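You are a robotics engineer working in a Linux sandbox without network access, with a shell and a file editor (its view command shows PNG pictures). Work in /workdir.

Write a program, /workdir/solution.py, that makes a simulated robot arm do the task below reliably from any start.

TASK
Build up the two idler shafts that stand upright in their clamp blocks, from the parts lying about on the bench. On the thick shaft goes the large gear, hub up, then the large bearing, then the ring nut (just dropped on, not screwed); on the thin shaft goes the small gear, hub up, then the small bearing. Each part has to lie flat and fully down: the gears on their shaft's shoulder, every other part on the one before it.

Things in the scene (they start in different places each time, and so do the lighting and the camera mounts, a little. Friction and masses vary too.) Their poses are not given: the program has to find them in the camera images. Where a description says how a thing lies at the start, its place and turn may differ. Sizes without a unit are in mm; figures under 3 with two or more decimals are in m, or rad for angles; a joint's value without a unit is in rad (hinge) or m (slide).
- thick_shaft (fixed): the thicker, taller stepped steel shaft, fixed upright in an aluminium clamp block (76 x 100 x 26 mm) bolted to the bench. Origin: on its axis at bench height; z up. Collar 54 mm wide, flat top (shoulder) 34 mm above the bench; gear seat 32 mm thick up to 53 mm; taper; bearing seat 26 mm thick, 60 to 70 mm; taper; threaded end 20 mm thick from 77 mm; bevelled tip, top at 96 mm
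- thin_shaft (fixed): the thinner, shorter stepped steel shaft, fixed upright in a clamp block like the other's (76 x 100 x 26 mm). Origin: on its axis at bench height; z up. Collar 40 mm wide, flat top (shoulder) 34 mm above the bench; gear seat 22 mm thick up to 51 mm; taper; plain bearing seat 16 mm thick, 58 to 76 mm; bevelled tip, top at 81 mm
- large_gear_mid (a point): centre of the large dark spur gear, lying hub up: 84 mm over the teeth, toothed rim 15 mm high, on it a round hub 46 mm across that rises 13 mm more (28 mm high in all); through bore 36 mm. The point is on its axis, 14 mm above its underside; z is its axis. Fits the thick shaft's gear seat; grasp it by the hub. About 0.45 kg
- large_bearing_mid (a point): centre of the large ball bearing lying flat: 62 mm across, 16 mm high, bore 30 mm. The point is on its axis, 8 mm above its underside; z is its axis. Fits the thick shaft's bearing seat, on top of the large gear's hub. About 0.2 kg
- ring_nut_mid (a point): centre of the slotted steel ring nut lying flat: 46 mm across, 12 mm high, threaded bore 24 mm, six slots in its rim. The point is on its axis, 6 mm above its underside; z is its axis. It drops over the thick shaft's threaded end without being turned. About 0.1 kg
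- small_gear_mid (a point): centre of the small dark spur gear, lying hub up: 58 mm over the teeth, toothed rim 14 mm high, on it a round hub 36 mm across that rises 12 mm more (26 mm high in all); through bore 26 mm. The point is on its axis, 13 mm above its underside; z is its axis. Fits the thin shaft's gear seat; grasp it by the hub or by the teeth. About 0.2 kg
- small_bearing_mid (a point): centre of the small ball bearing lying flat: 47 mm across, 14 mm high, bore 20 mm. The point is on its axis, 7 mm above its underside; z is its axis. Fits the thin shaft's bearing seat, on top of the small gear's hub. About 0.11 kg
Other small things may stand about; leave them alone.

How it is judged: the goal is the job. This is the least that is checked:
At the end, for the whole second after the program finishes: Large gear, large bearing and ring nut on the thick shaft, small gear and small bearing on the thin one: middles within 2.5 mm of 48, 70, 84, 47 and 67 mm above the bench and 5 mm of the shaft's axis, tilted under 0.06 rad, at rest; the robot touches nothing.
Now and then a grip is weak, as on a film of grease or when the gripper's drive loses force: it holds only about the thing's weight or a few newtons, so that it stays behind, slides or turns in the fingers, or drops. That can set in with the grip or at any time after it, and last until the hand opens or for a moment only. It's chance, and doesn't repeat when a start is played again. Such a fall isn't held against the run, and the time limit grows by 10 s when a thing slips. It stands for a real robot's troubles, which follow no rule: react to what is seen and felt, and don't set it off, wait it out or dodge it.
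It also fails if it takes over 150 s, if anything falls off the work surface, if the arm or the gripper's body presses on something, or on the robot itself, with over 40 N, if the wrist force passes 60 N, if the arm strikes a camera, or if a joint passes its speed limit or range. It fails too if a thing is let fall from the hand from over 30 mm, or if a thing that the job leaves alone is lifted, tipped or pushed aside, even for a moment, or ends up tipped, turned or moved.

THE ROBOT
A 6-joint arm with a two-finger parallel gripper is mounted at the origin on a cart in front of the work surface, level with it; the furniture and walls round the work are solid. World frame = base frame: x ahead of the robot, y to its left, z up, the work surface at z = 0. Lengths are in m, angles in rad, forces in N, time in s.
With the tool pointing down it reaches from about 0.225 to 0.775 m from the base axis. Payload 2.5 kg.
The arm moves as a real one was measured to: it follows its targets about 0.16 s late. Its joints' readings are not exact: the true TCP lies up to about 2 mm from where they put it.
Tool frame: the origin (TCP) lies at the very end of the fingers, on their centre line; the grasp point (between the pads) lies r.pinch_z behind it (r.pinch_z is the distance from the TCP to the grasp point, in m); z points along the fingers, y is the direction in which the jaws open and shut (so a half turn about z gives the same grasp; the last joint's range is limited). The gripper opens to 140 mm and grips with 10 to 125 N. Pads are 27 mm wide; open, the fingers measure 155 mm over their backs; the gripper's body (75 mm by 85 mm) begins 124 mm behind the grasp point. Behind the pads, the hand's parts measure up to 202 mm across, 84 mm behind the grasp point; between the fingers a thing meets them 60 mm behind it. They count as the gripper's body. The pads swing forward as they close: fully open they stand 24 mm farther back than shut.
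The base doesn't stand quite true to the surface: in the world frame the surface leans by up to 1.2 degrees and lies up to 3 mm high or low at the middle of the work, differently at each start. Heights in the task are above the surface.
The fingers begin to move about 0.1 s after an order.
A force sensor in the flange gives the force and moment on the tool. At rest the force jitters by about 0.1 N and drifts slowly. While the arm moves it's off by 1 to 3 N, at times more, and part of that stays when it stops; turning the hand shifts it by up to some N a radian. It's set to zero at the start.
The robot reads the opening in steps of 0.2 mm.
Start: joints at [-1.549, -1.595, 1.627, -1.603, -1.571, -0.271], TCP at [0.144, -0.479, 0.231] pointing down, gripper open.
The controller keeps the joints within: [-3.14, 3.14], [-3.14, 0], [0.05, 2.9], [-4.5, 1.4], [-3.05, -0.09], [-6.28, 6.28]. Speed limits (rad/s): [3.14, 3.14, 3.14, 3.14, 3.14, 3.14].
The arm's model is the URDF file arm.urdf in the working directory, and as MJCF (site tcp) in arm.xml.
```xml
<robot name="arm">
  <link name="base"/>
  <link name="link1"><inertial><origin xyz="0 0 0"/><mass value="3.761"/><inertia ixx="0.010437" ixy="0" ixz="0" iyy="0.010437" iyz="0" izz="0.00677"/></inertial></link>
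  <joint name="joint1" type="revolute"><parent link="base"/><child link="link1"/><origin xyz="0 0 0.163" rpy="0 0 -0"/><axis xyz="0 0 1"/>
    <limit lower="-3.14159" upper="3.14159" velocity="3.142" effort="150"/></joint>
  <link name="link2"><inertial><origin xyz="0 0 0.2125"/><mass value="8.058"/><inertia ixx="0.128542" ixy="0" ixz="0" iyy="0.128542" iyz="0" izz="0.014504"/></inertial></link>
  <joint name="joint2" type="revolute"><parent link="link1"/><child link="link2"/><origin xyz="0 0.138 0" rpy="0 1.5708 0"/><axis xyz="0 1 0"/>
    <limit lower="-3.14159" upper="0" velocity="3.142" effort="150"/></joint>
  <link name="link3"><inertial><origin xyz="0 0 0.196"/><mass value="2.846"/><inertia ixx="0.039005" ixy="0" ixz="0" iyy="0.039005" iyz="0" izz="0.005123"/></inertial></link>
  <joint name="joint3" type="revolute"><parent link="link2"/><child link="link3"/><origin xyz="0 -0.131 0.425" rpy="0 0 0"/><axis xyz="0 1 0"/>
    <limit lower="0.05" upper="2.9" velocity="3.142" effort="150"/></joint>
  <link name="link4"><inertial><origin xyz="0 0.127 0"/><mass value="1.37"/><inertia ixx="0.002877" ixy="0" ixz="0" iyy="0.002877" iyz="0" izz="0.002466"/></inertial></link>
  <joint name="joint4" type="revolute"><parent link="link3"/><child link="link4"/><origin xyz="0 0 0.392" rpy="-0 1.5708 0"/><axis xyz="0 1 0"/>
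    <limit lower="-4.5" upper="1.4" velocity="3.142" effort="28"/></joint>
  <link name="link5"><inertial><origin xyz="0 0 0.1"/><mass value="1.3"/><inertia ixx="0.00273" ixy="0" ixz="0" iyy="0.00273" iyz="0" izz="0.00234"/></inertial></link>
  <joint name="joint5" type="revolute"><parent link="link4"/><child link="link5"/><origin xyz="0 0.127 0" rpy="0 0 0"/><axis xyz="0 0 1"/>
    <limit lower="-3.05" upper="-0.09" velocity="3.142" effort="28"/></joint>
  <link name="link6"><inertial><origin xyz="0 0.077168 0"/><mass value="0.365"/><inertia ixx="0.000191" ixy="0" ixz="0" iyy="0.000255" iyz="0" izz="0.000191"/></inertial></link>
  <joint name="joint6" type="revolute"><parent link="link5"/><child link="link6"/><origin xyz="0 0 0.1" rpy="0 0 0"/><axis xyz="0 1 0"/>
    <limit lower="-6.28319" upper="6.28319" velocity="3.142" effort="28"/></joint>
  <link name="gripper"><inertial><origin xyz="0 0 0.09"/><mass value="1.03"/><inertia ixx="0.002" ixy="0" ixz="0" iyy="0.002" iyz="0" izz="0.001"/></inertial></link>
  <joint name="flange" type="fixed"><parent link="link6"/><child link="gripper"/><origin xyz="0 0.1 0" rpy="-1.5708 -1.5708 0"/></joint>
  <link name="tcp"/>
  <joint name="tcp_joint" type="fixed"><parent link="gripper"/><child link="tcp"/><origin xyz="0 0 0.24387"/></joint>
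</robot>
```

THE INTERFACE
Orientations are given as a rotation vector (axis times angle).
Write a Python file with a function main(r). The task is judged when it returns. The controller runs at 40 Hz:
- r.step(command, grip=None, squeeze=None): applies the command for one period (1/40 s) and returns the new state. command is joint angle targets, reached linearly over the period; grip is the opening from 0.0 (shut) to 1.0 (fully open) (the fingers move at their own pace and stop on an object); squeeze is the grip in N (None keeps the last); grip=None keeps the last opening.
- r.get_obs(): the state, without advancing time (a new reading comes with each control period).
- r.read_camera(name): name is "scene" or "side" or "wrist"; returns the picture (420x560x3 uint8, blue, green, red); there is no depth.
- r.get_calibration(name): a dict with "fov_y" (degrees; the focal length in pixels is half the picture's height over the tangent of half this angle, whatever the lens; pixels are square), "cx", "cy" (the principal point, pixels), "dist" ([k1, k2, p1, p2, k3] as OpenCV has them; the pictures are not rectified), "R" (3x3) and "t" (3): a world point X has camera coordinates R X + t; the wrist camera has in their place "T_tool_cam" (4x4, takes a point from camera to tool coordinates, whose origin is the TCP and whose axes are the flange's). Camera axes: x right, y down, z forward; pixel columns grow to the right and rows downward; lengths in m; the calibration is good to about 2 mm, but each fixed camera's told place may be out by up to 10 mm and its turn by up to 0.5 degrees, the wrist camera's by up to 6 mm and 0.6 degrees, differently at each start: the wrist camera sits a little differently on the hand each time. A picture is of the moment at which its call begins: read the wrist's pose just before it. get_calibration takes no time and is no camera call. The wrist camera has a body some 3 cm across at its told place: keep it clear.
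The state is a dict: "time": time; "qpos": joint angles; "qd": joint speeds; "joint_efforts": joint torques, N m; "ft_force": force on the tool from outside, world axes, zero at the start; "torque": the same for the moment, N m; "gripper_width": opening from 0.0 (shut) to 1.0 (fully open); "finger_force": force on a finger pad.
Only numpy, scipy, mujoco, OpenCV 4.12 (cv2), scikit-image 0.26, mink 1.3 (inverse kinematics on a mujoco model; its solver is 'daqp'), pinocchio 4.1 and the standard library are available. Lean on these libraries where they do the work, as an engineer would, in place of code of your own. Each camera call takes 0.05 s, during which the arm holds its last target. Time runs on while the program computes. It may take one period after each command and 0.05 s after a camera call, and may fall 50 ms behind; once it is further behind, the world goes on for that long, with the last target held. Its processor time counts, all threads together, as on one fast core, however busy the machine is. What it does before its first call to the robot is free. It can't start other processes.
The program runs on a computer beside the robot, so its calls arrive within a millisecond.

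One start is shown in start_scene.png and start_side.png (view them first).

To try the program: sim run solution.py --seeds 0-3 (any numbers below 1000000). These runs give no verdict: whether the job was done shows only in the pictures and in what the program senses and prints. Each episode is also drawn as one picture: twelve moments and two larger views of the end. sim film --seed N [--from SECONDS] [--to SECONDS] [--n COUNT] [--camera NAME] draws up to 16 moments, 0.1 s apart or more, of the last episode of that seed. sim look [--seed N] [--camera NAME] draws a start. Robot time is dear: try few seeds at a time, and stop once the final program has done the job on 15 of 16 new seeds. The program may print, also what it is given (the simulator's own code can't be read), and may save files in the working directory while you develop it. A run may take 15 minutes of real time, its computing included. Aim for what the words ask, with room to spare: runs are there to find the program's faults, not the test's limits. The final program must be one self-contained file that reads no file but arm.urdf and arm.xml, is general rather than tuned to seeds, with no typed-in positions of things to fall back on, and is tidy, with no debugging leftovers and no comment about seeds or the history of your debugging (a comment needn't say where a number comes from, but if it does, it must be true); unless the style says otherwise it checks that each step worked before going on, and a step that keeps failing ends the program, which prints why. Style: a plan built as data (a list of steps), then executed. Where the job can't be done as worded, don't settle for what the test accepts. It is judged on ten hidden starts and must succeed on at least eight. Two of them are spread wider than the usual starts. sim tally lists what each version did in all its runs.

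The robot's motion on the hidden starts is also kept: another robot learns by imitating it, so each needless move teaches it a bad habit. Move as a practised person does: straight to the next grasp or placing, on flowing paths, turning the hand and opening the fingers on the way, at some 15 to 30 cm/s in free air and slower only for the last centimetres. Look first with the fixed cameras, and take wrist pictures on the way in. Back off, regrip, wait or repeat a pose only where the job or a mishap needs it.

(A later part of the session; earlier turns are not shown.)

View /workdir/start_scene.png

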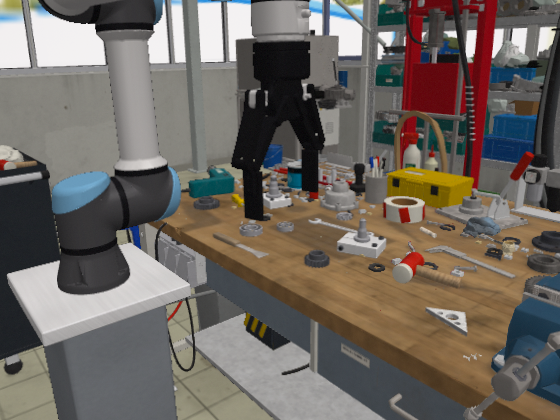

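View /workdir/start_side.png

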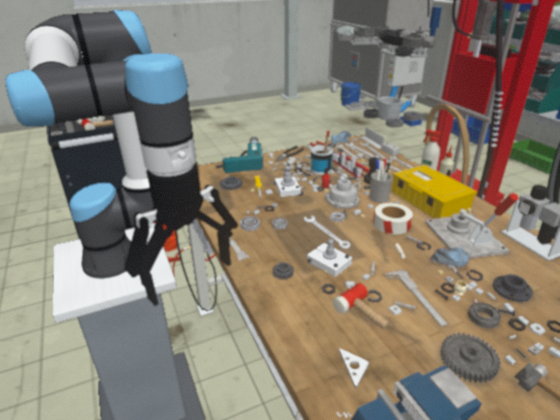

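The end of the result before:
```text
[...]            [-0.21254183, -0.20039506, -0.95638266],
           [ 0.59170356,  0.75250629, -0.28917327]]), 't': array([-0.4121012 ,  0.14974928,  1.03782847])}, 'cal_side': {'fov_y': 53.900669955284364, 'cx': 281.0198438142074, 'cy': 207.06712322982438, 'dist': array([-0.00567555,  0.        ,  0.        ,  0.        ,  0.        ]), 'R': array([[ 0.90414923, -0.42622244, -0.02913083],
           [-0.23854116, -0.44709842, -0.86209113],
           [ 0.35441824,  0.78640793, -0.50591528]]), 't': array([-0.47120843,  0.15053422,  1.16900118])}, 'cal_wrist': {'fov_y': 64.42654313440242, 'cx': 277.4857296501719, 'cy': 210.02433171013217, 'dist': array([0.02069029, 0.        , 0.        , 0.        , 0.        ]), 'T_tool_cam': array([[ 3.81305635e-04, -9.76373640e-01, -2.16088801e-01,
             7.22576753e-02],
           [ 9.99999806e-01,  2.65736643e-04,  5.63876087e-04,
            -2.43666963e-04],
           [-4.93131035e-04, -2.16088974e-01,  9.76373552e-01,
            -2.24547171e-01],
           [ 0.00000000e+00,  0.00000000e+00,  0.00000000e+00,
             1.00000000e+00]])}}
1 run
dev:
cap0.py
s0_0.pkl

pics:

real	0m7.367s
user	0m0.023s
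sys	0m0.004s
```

```bash
cd /workdir; sim look --seed 1; sim look --seed 1 --camera wrist; sim look --seed 2 --camera top; ls pics; python3 -c "
import pickle,cv2,numpy as np
d=pickle.load(open('dev/s0_0.pkl','rb'))
for c in ('scene','side'):
    k=d['cal_'+c]; print(-k['R'].T@k['t'])
    cv2.imwrite('dev/%s.png'%c,cv2.resize(d[c],None,fx=3,fy=3,interpolation=cv2.INTER_CUBIC))
cv2.imwrite('dev/wrist.png',cv2.resize(d['wrist'],None,fx=2,fy=2))
"
```

View /workdir/dev/scene.png

View /workdir/dev/side.png

View /workdir/dev/wrist.png

```text
picture: /workdir/pics/look_1.png
picture: /workdir/pics/look_2.png
look_1.png
look_2.png
[-0.26179538 -1.00949778  0.42628347]
[ 0.04763601 -1.05284779  0.70746309]
refused: cameras: scene, side, wrist
```

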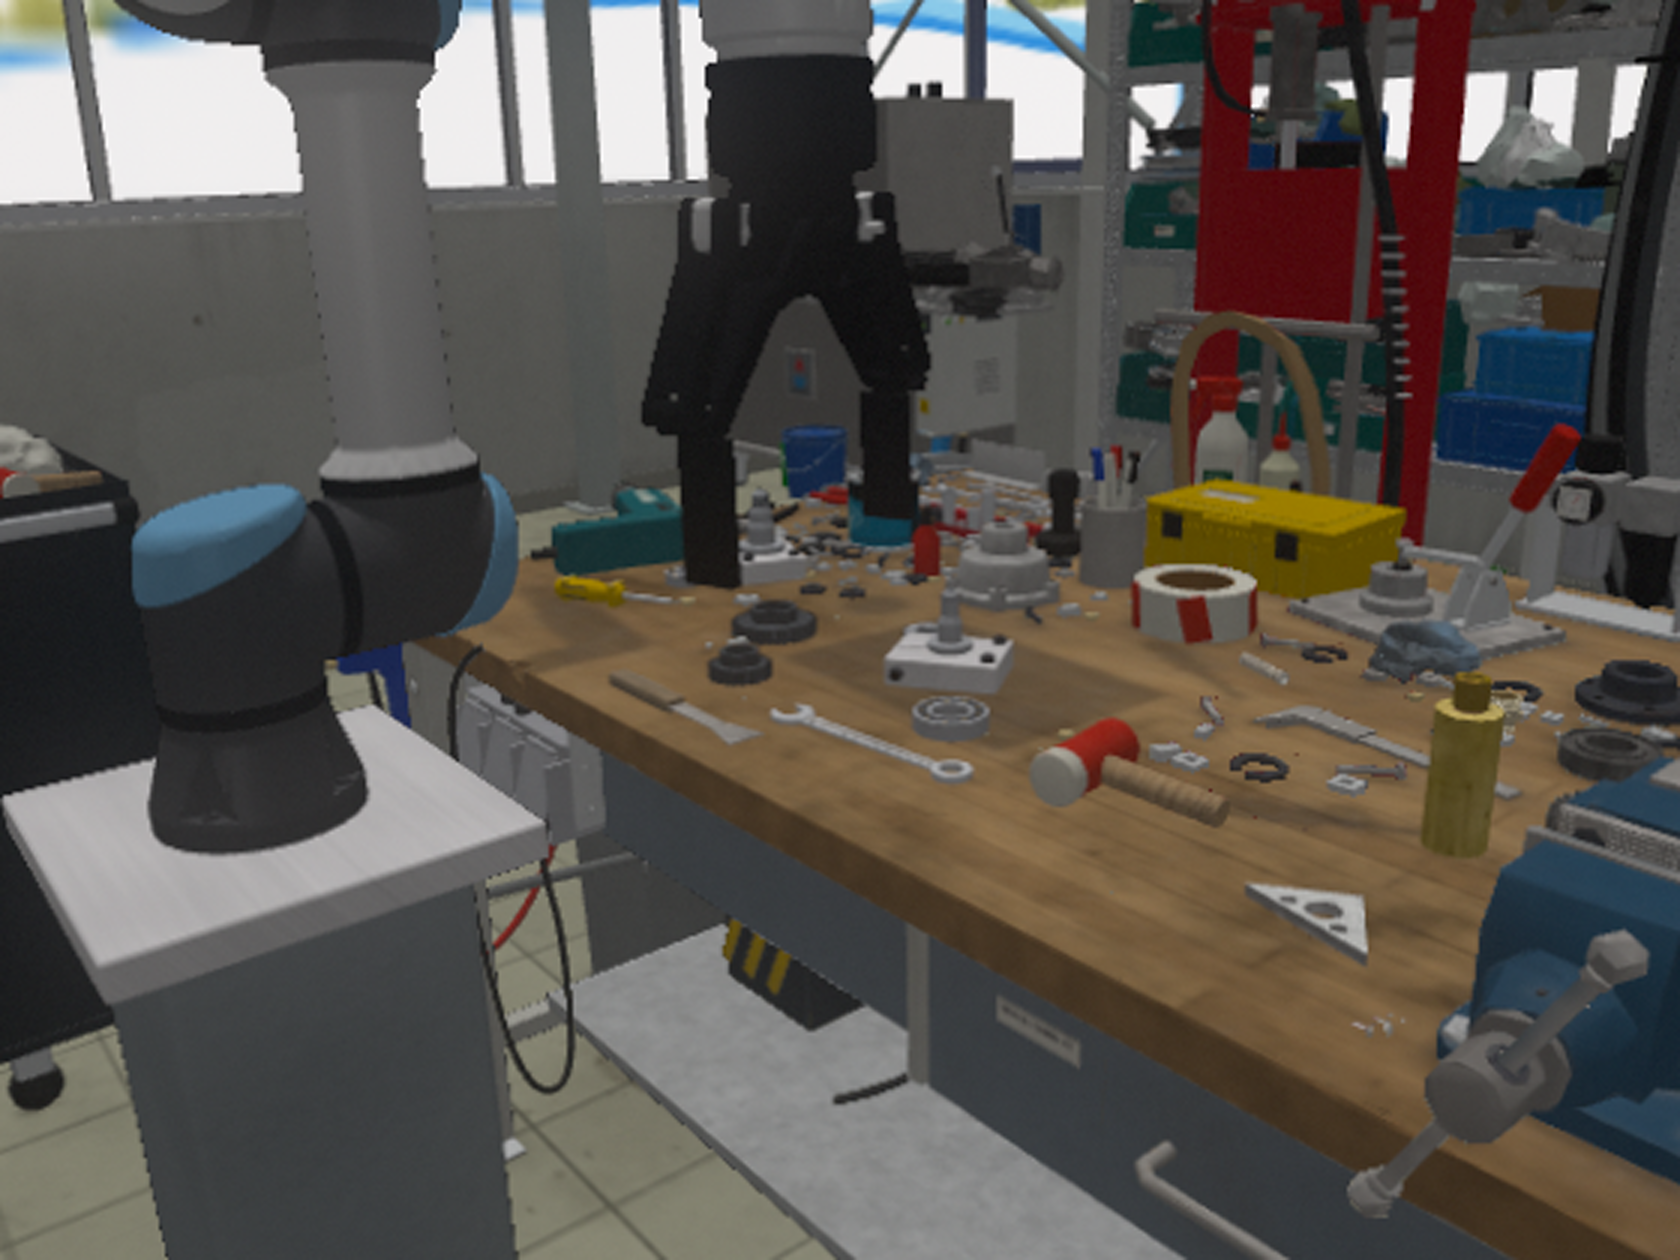

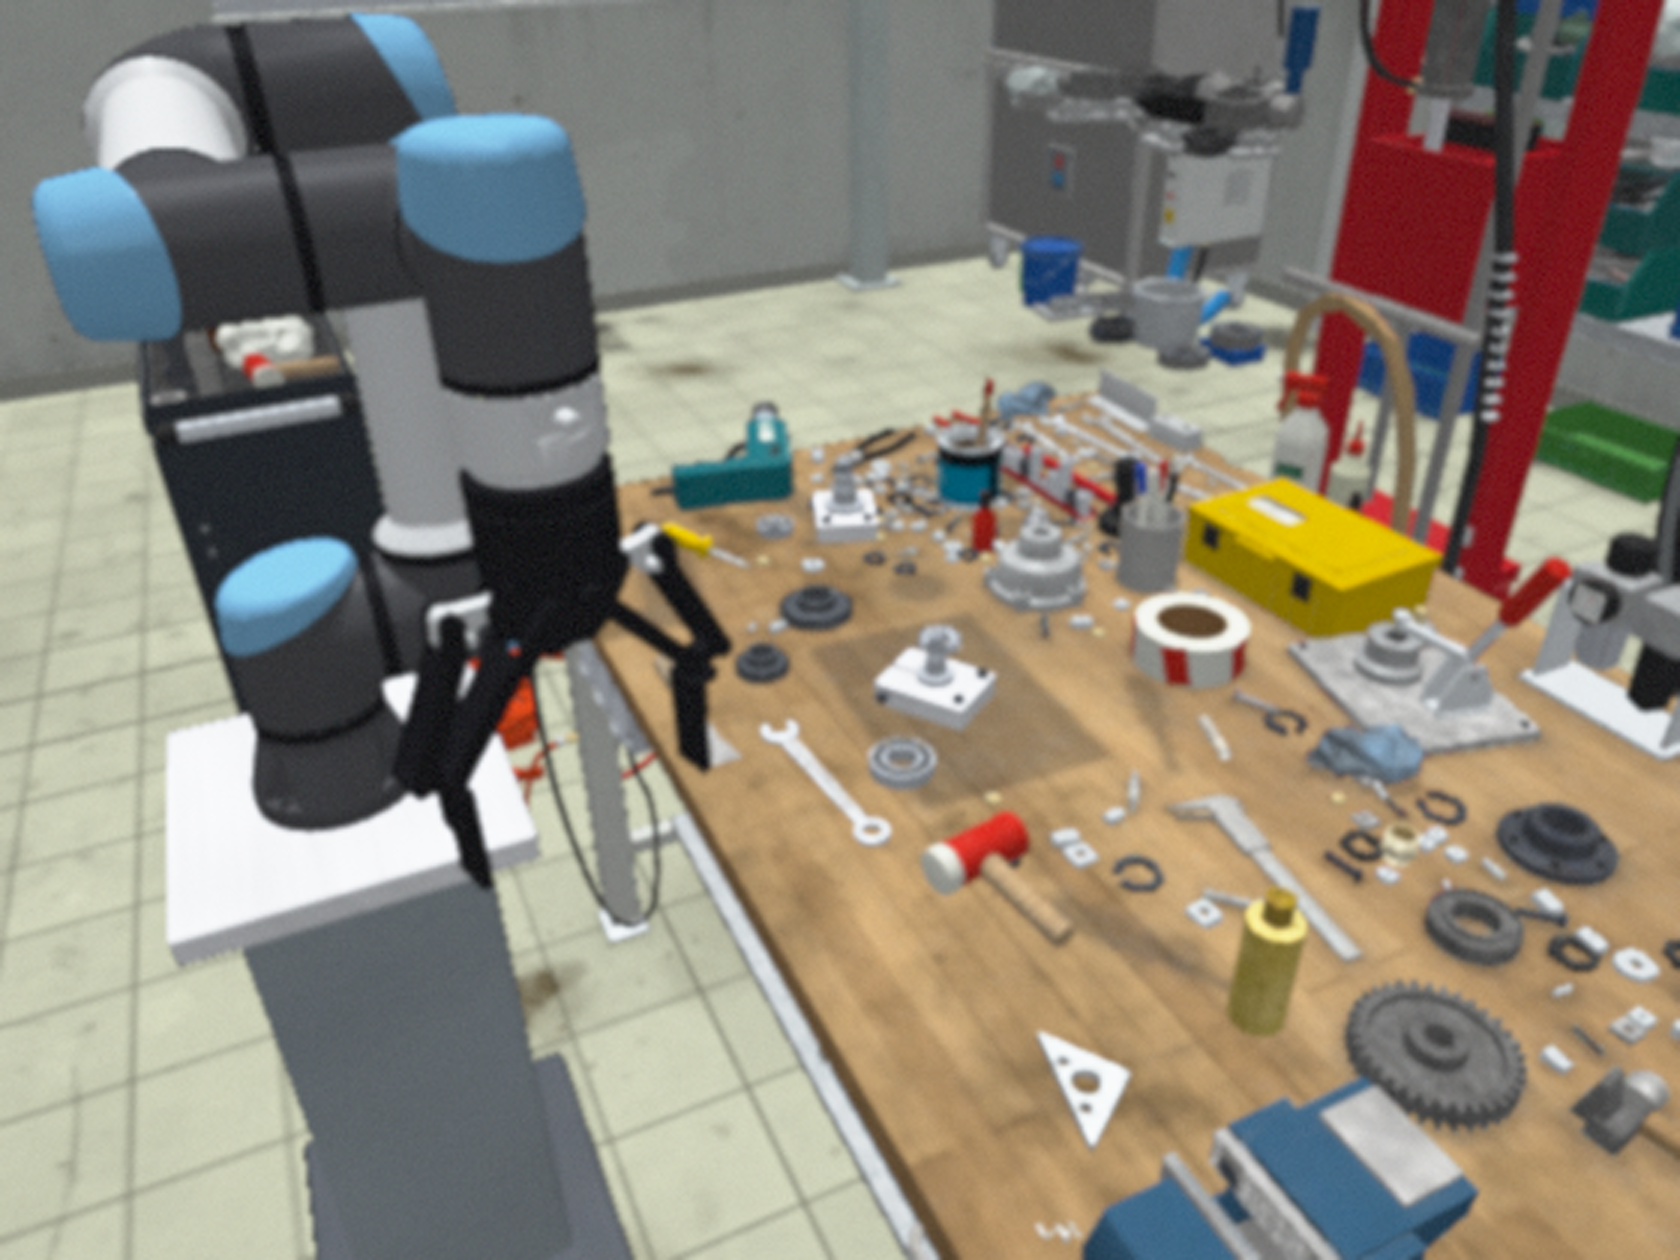

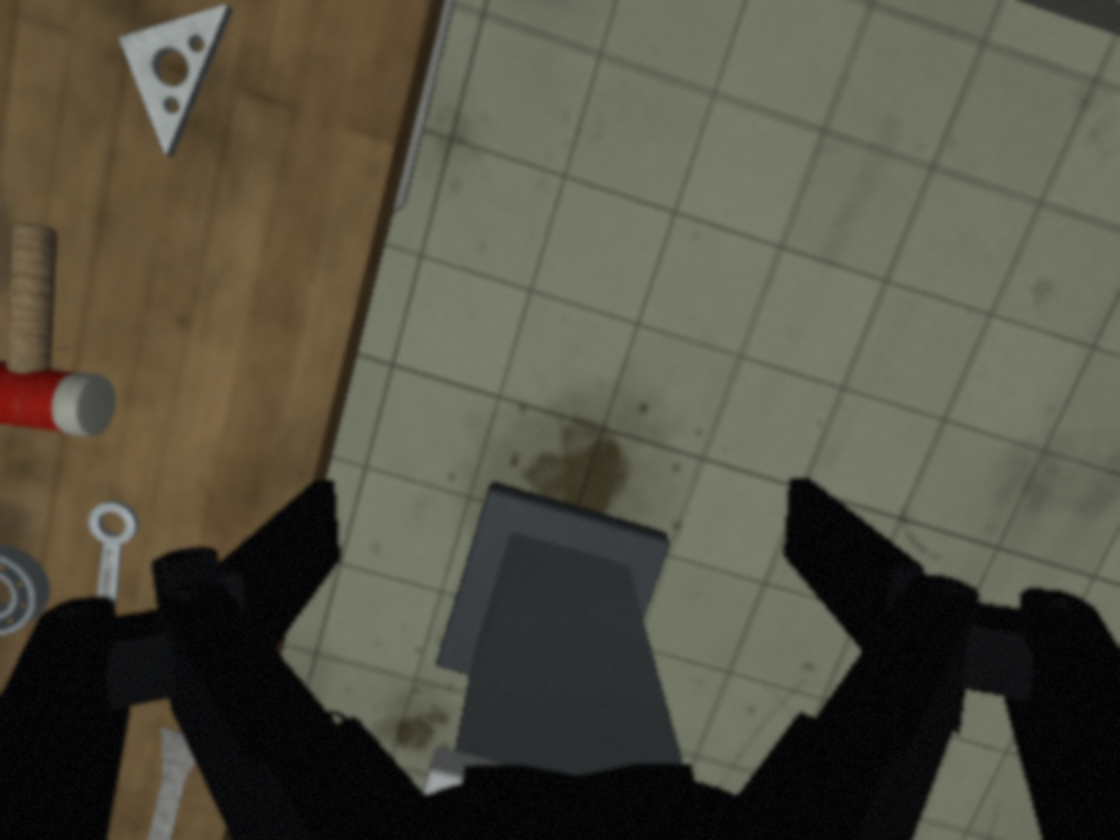

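```bash
cd /workdir; for s in 1 2 3 4 5 6 7 8 9 10 11 12; do f=$(sim look --seed $s --camera side | awk '{print $2}'); cp $f dev/side_$s.png; done; python3 -c "
import cv2,numpy as np
im=[cv2.imread('dev/side_%d.png'%s) for s in range(1,13)]
print(im[0].shape)
im=[cv2.resize(i[120:360,170:450],None,fx=2,fy=2,interpolation=cv2.INTER_CUBIC) for i in im]
cv2.imwrite('dev/m.png',np.vstack([np.hstack(im[k:k+3]) for k in (0,3,6,9)]))
"
```

View /workdir/dev/m.png

```text
(420, 560, 3)
```

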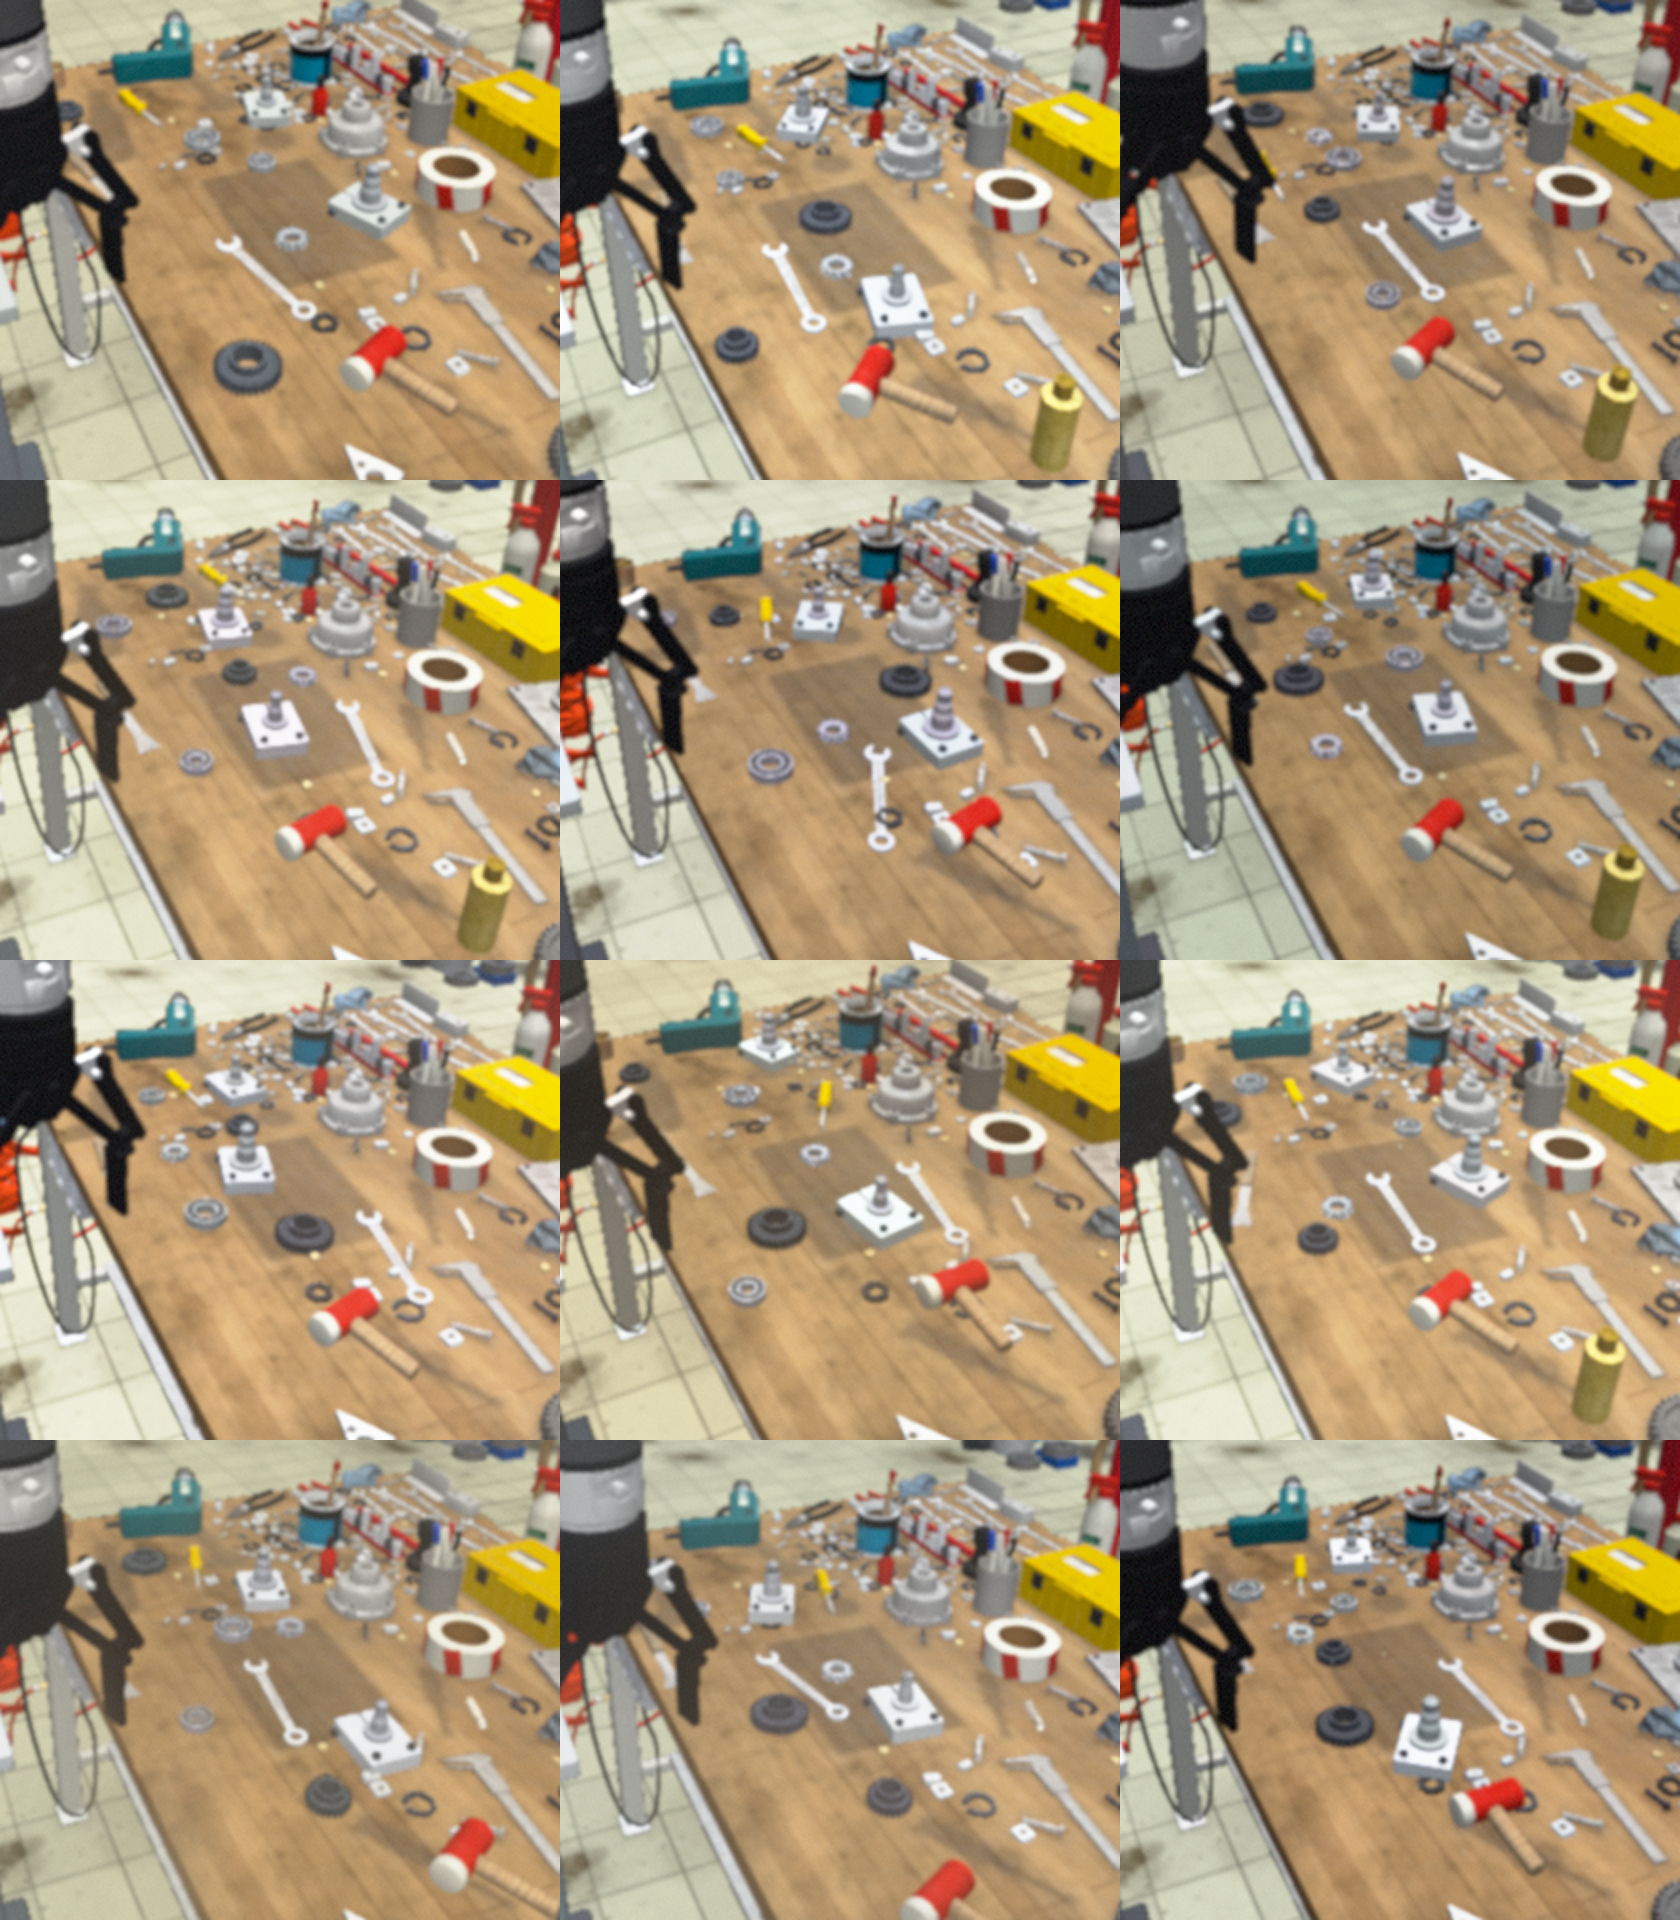

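```bash
cd /workdir; cat > dev/kin.py <<'E'
import numpy as np, mujoco, cv2, pickle
from scipy.spatial.transform import Rotation as Rot
M=mujoco.MjModel.from_xml_path('/workdir/arm.xml'); D=mujoco.MjData(M)
def fk(q):
    D.qpos[:]=q; mujoco.mj_kinematics(M,D)
    T=np.eye(4); T[:3,:3]=D.site_xmat[0].reshape(3,3); T[:3,3]=D.site_xpos[0]; return T
def ik(p,R,q):
    q=q.copy(); J=np.zeros((6,6))
    for _ in range(20):
        T=fk(q); mujoco.mj_comPos(M,D); mujoco.mj_jacSite(M,D,J[:3],J[3:],0)
        e=np.r_[p-T[:3,3],Rot.from_matrix(R@T[:3,:3].T).as_rotvec()]
        if abs(e).max()<1e-6: break
        q+=np.linalg.solve(J,e)
    return q
def down(a):
    c,s=np.cos(a),np.sin(a); return np.array([[c,s,0],[s,-c,0],[0,0,-1.]])
E
cat dev/kin.py > dev/cap1.py; cat >> dev/cap1.py <<'E'
def main(r):
    o=r.get_obs(); d={'fixed':{},'cal':{},'w':[]}
    for c in ('scene','side','wrist'): d['cal'][c]=r.get_calibration(c)
    for c in ('scene','side'): d['fixed'][c]=[r.read_camera(c)]
    q=o['qpos'].copy(); T=fk(q); p=T[:3,3]; a=np.arctan2(T[1,0],T[0,0])
    for (p2,a2,n) in [([.36,-.22,.28],-.5,60),([.40,0,.28],0,36),([.38,.24,.28],0.2,36)]:
        p2=np.array(p2)
        for k in range(1,n+1):
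            s=k/n; s=s*s*(3-2*s)
            q=ik(p+s*(p2-p),down(a+s*(a2-a)),q); o=r.step(q)
            if k==n//2: d['w'].append((o,r.read_camera('wrist')))
        for k in range(12): o=r.step(q)
        d['w'].append((o,r.read_camera('wrist')))
        p,a=p2,a2
    key='%.4f'%d['cal']['side']['cx']; print(key)
    pickle.dump(d,open('/workdir/dev/s1_%s.pkl'%key,'wb'))
E
time sim run dev/cap1.py --seeds 0-3
```

```text
seed 0: ran (5.9 s)
  peaks (forces smoothed over 0.04 s; joint_speed as a share of its limit): {'wrist_N': 2.03, 'joint_speed': 0.29}
  printed:
    281.0198
seed 1: ran (5.9 s)
  peaks (forces smoothed over 0.04 s; joint_speed as a share of its limit): {'wrist_N': 2.04, 'joint_speed': 0.29}
  printed:
    281.0198
seed 2: ran (5.9 s)
  peaks (forces smoothed over 0.04 s; joint_speed as a share of its limit): {'wrist_N': 2.03, 'joint_speed': 0.29}
  printed:
    281.0198
seed 3: ran (5.9 s)
  peaks (forces smoothed over 0.04 s; joint_speed as a share of its limit): {'wrist_N': 2.04, 'joint_speed': 0.29}
  printed:
    281.0198
seed 0 drawn, picture: /workdir/pics/film_5_0.png
seed 1 drawn, picture: /workdir/pics/film_5_1.png
seed 2 drawn, picture: /workdir/pics/film_5_2.png
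seed 3 drawn, picture: /workdir/pics/film_5_3.png
4 run

real	0m18.307s
user	0m0.029s
sys	0m0.008s
```

```bash
cd /workdir; rm dev/s1_*; sed -i "s/key='%.4f'%d\['cal'\]\['side'\]\['cx'\]/key='%d'%(int(d['fixed']['side'][0].sum())%100000)/" dev/cap1.py; sim run dev/cap1.py --seeds 0-7 | grep -A0 -E '^    [0-9]+' | tr -d ' ' > dev/keys; i=0; for k in $(cat dev/keys); do mv dev/s1_$k.pkl dev/sv_$i.pkl; i=$((i+1)); done; python3 -c "
import pickle,cv2,numpy as np
for s in range(8):
    d=pickle.load(open('dev/sv_%d.pkl'%s,'rb')); print(d['cal']['side']['t'], d['cal']['wrist']['T_tool_cam'][:3,3])
d=pickle.load(open('dev/sv_0.pkl','rb'))
im=[w[1] for w in d['w']]
cv2.imwrite('dev/m.png',np.vstack([np.hstack(im[:3]),np.hstack(im[3:])]))
cv2.imwrite('dev/wrist.png',cv2.resize(im[3],None,fx=3,fy=3,interpolation=cv2.INTER_CUBIC))
"
```

View /workdir/dev/m.png

View /workdir/dev/wrist.png

```text
[-0.47120843  0.15053422  1.16900118] [ 0.07225768 -0.00024367 -0.22454717]
mv: cannot stat 'dev/s1_--.pkl': No such file or directory
mv: cannot stat 'dev/s1_--.pkl': No such file or directory
mv: cannot stat 'dev/s1_--.pkl': No such file or directory
mv: cannot stat 'dev/s1_--.pkl': No such file or directory
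mv: cannot stat 'dev/s1_--.pkl': No such file or directory
mv: cannot stat 'dev/s1_--.pkl': No such file or directory
mv: cannot stat 'dev/s1_--.pkl': No such file or directory
Traceback (most recent call last):
  File "<string>", line 4, in <module>
    d=pickle.load(open('dev/sv_%d.pkl'%s,'rb')); print(d['cal']['side']['t'], d['cal']['wrist']['T_tool_cam'][:3,3])
                  ~~~~^^^^^^^^^^^^^^^^^^^^^^^^
FileNotFoundError: [Errno 2] No such file or directory: 'dev/sv_1.pkl'
```

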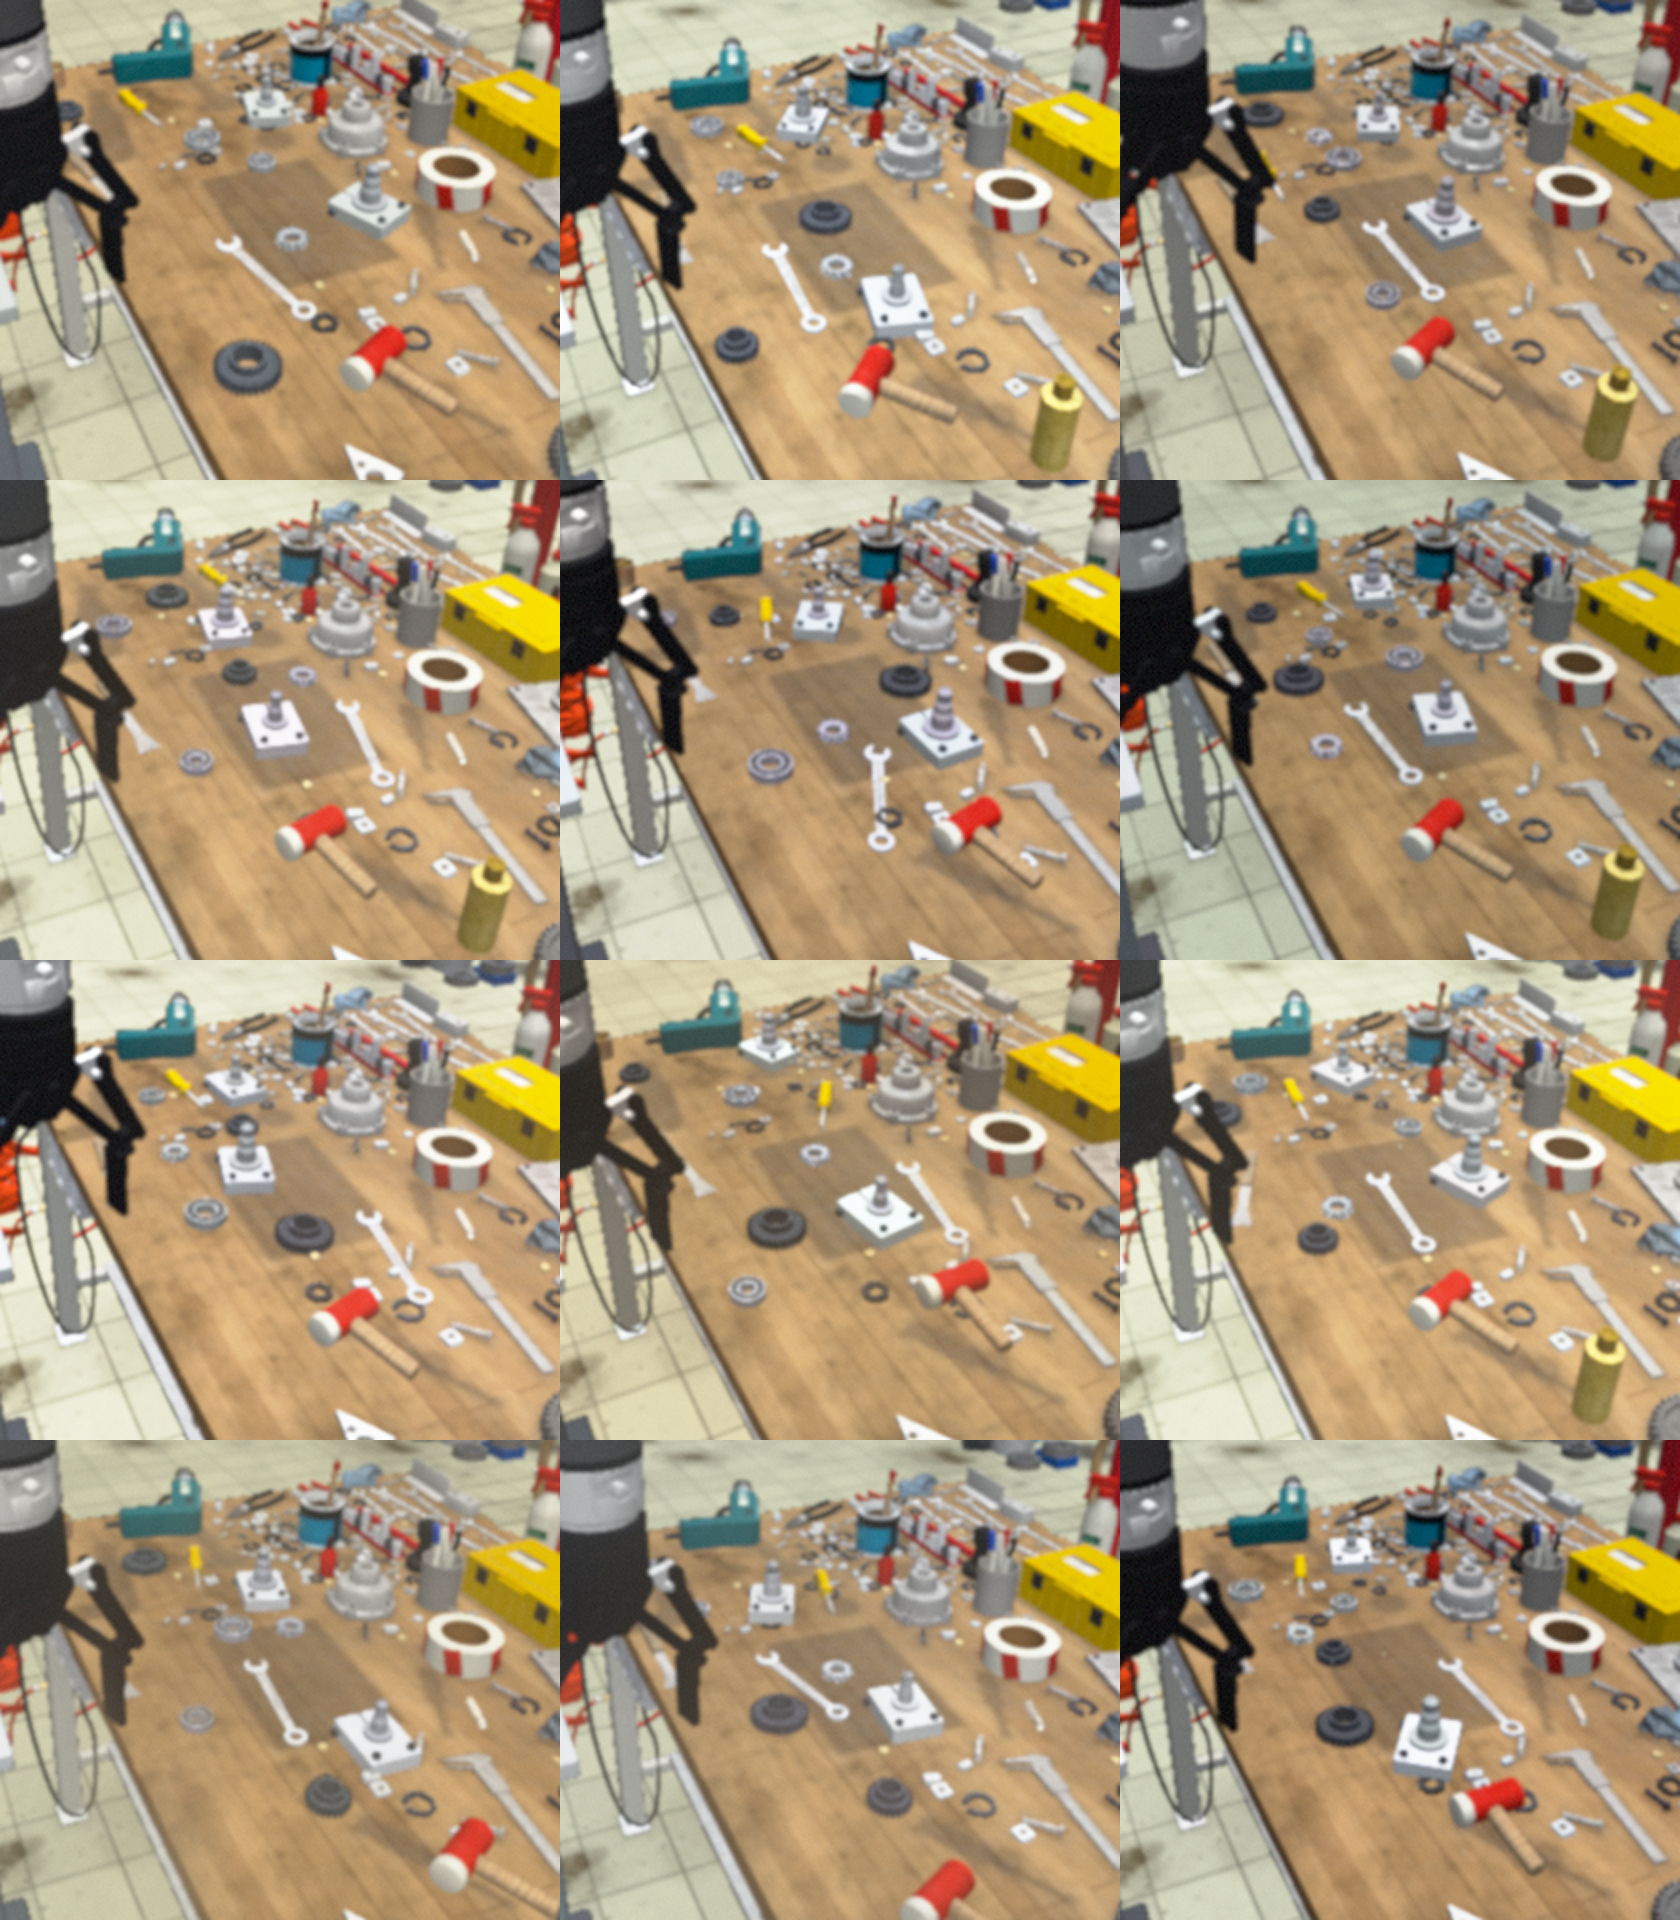

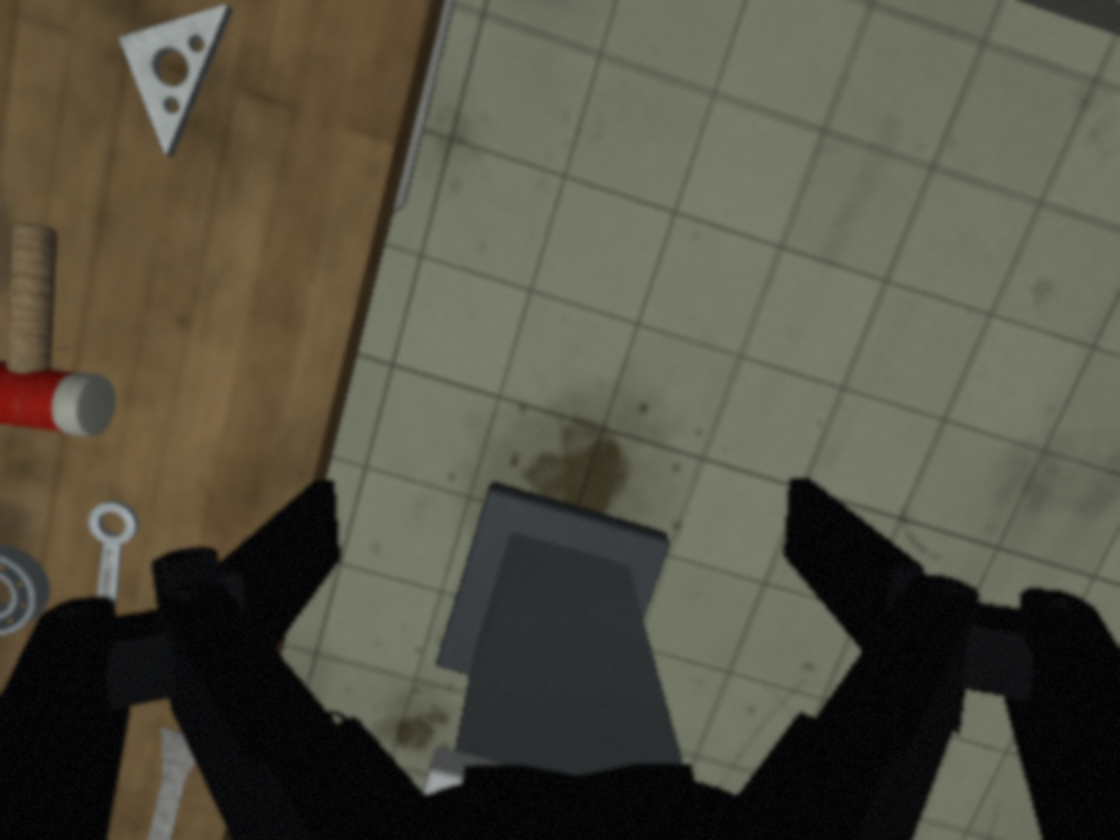

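```bash
cd /workdir; for i in 1 2 3 4 5 6 7; do mv dev/sv_$((2*i)).pkl dev/sv_$i.pkl; done; ls dev/*.pkl; python3 -c "
import pickle,cv2,numpy as np
for s in range(8):
    d=pickle.load(open('dev/sv_%d.pkl'%s,'rb')); print(d['cal']['side']['t'], d['cal']['wrist']['T_tool_cam'][:3,3])
d=pickle.load(open('dev/sv_0.pkl','rb'))
im=[w[1] for w in d['w']]
cv2.imwrite('dev/m.png',np.vstack([np.hstack(im[:3]),np.hstack(im[3:])]))
cv2.imwrite('dev/wrist.png',cv2.resize(im[3],None,fx=3,fy=3,interpolation=cv2.INTER_CUBIC))
"
```

View /workdir/dev/m.png

View /workdir/dev/wrist.png

```text
dev/s0_0.pkl
dev/sv_0.pkl
dev/sv_1.pkl
dev/sv_2.pkl
dev/sv_3.pkl
dev/sv_4.pkl
dev/sv_5.pkl
dev/sv_6.pkl
dev/sv_7.pkl
[-0.47120843  0.15053422  1.16900118] [ 0.07225768 -0.00024367 -0.22454717]
[-0.4828652   0.13137513  1.18156741] [ 0.07225729 -0.00023959 -0.2245461 ]
[-0.48387186  0.17133556  1.16924138] [ 0.07226065 -0.00023588 -0.22454451]
[-0.48600455  0.11077161  1.16697248] [ 0.07225761 -0.0002415  -0.22454658]
[-0.4934827   0.14739855  1.17599673] [ 0.0722565  -0.00023903 -0.22454606]
[-0.46623387  0.15051891  1.18152657] [ 0.07226076 -0.00023855 -0.22454525]
[-0.47641779  0.15593269  1.19020435] [ 0.07225695 -0.00024027 -0.22454634]
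[-0.47506257  0.1277691   1.17925076] [ 0.07225432 -0.00023624 -0.22454561]
```

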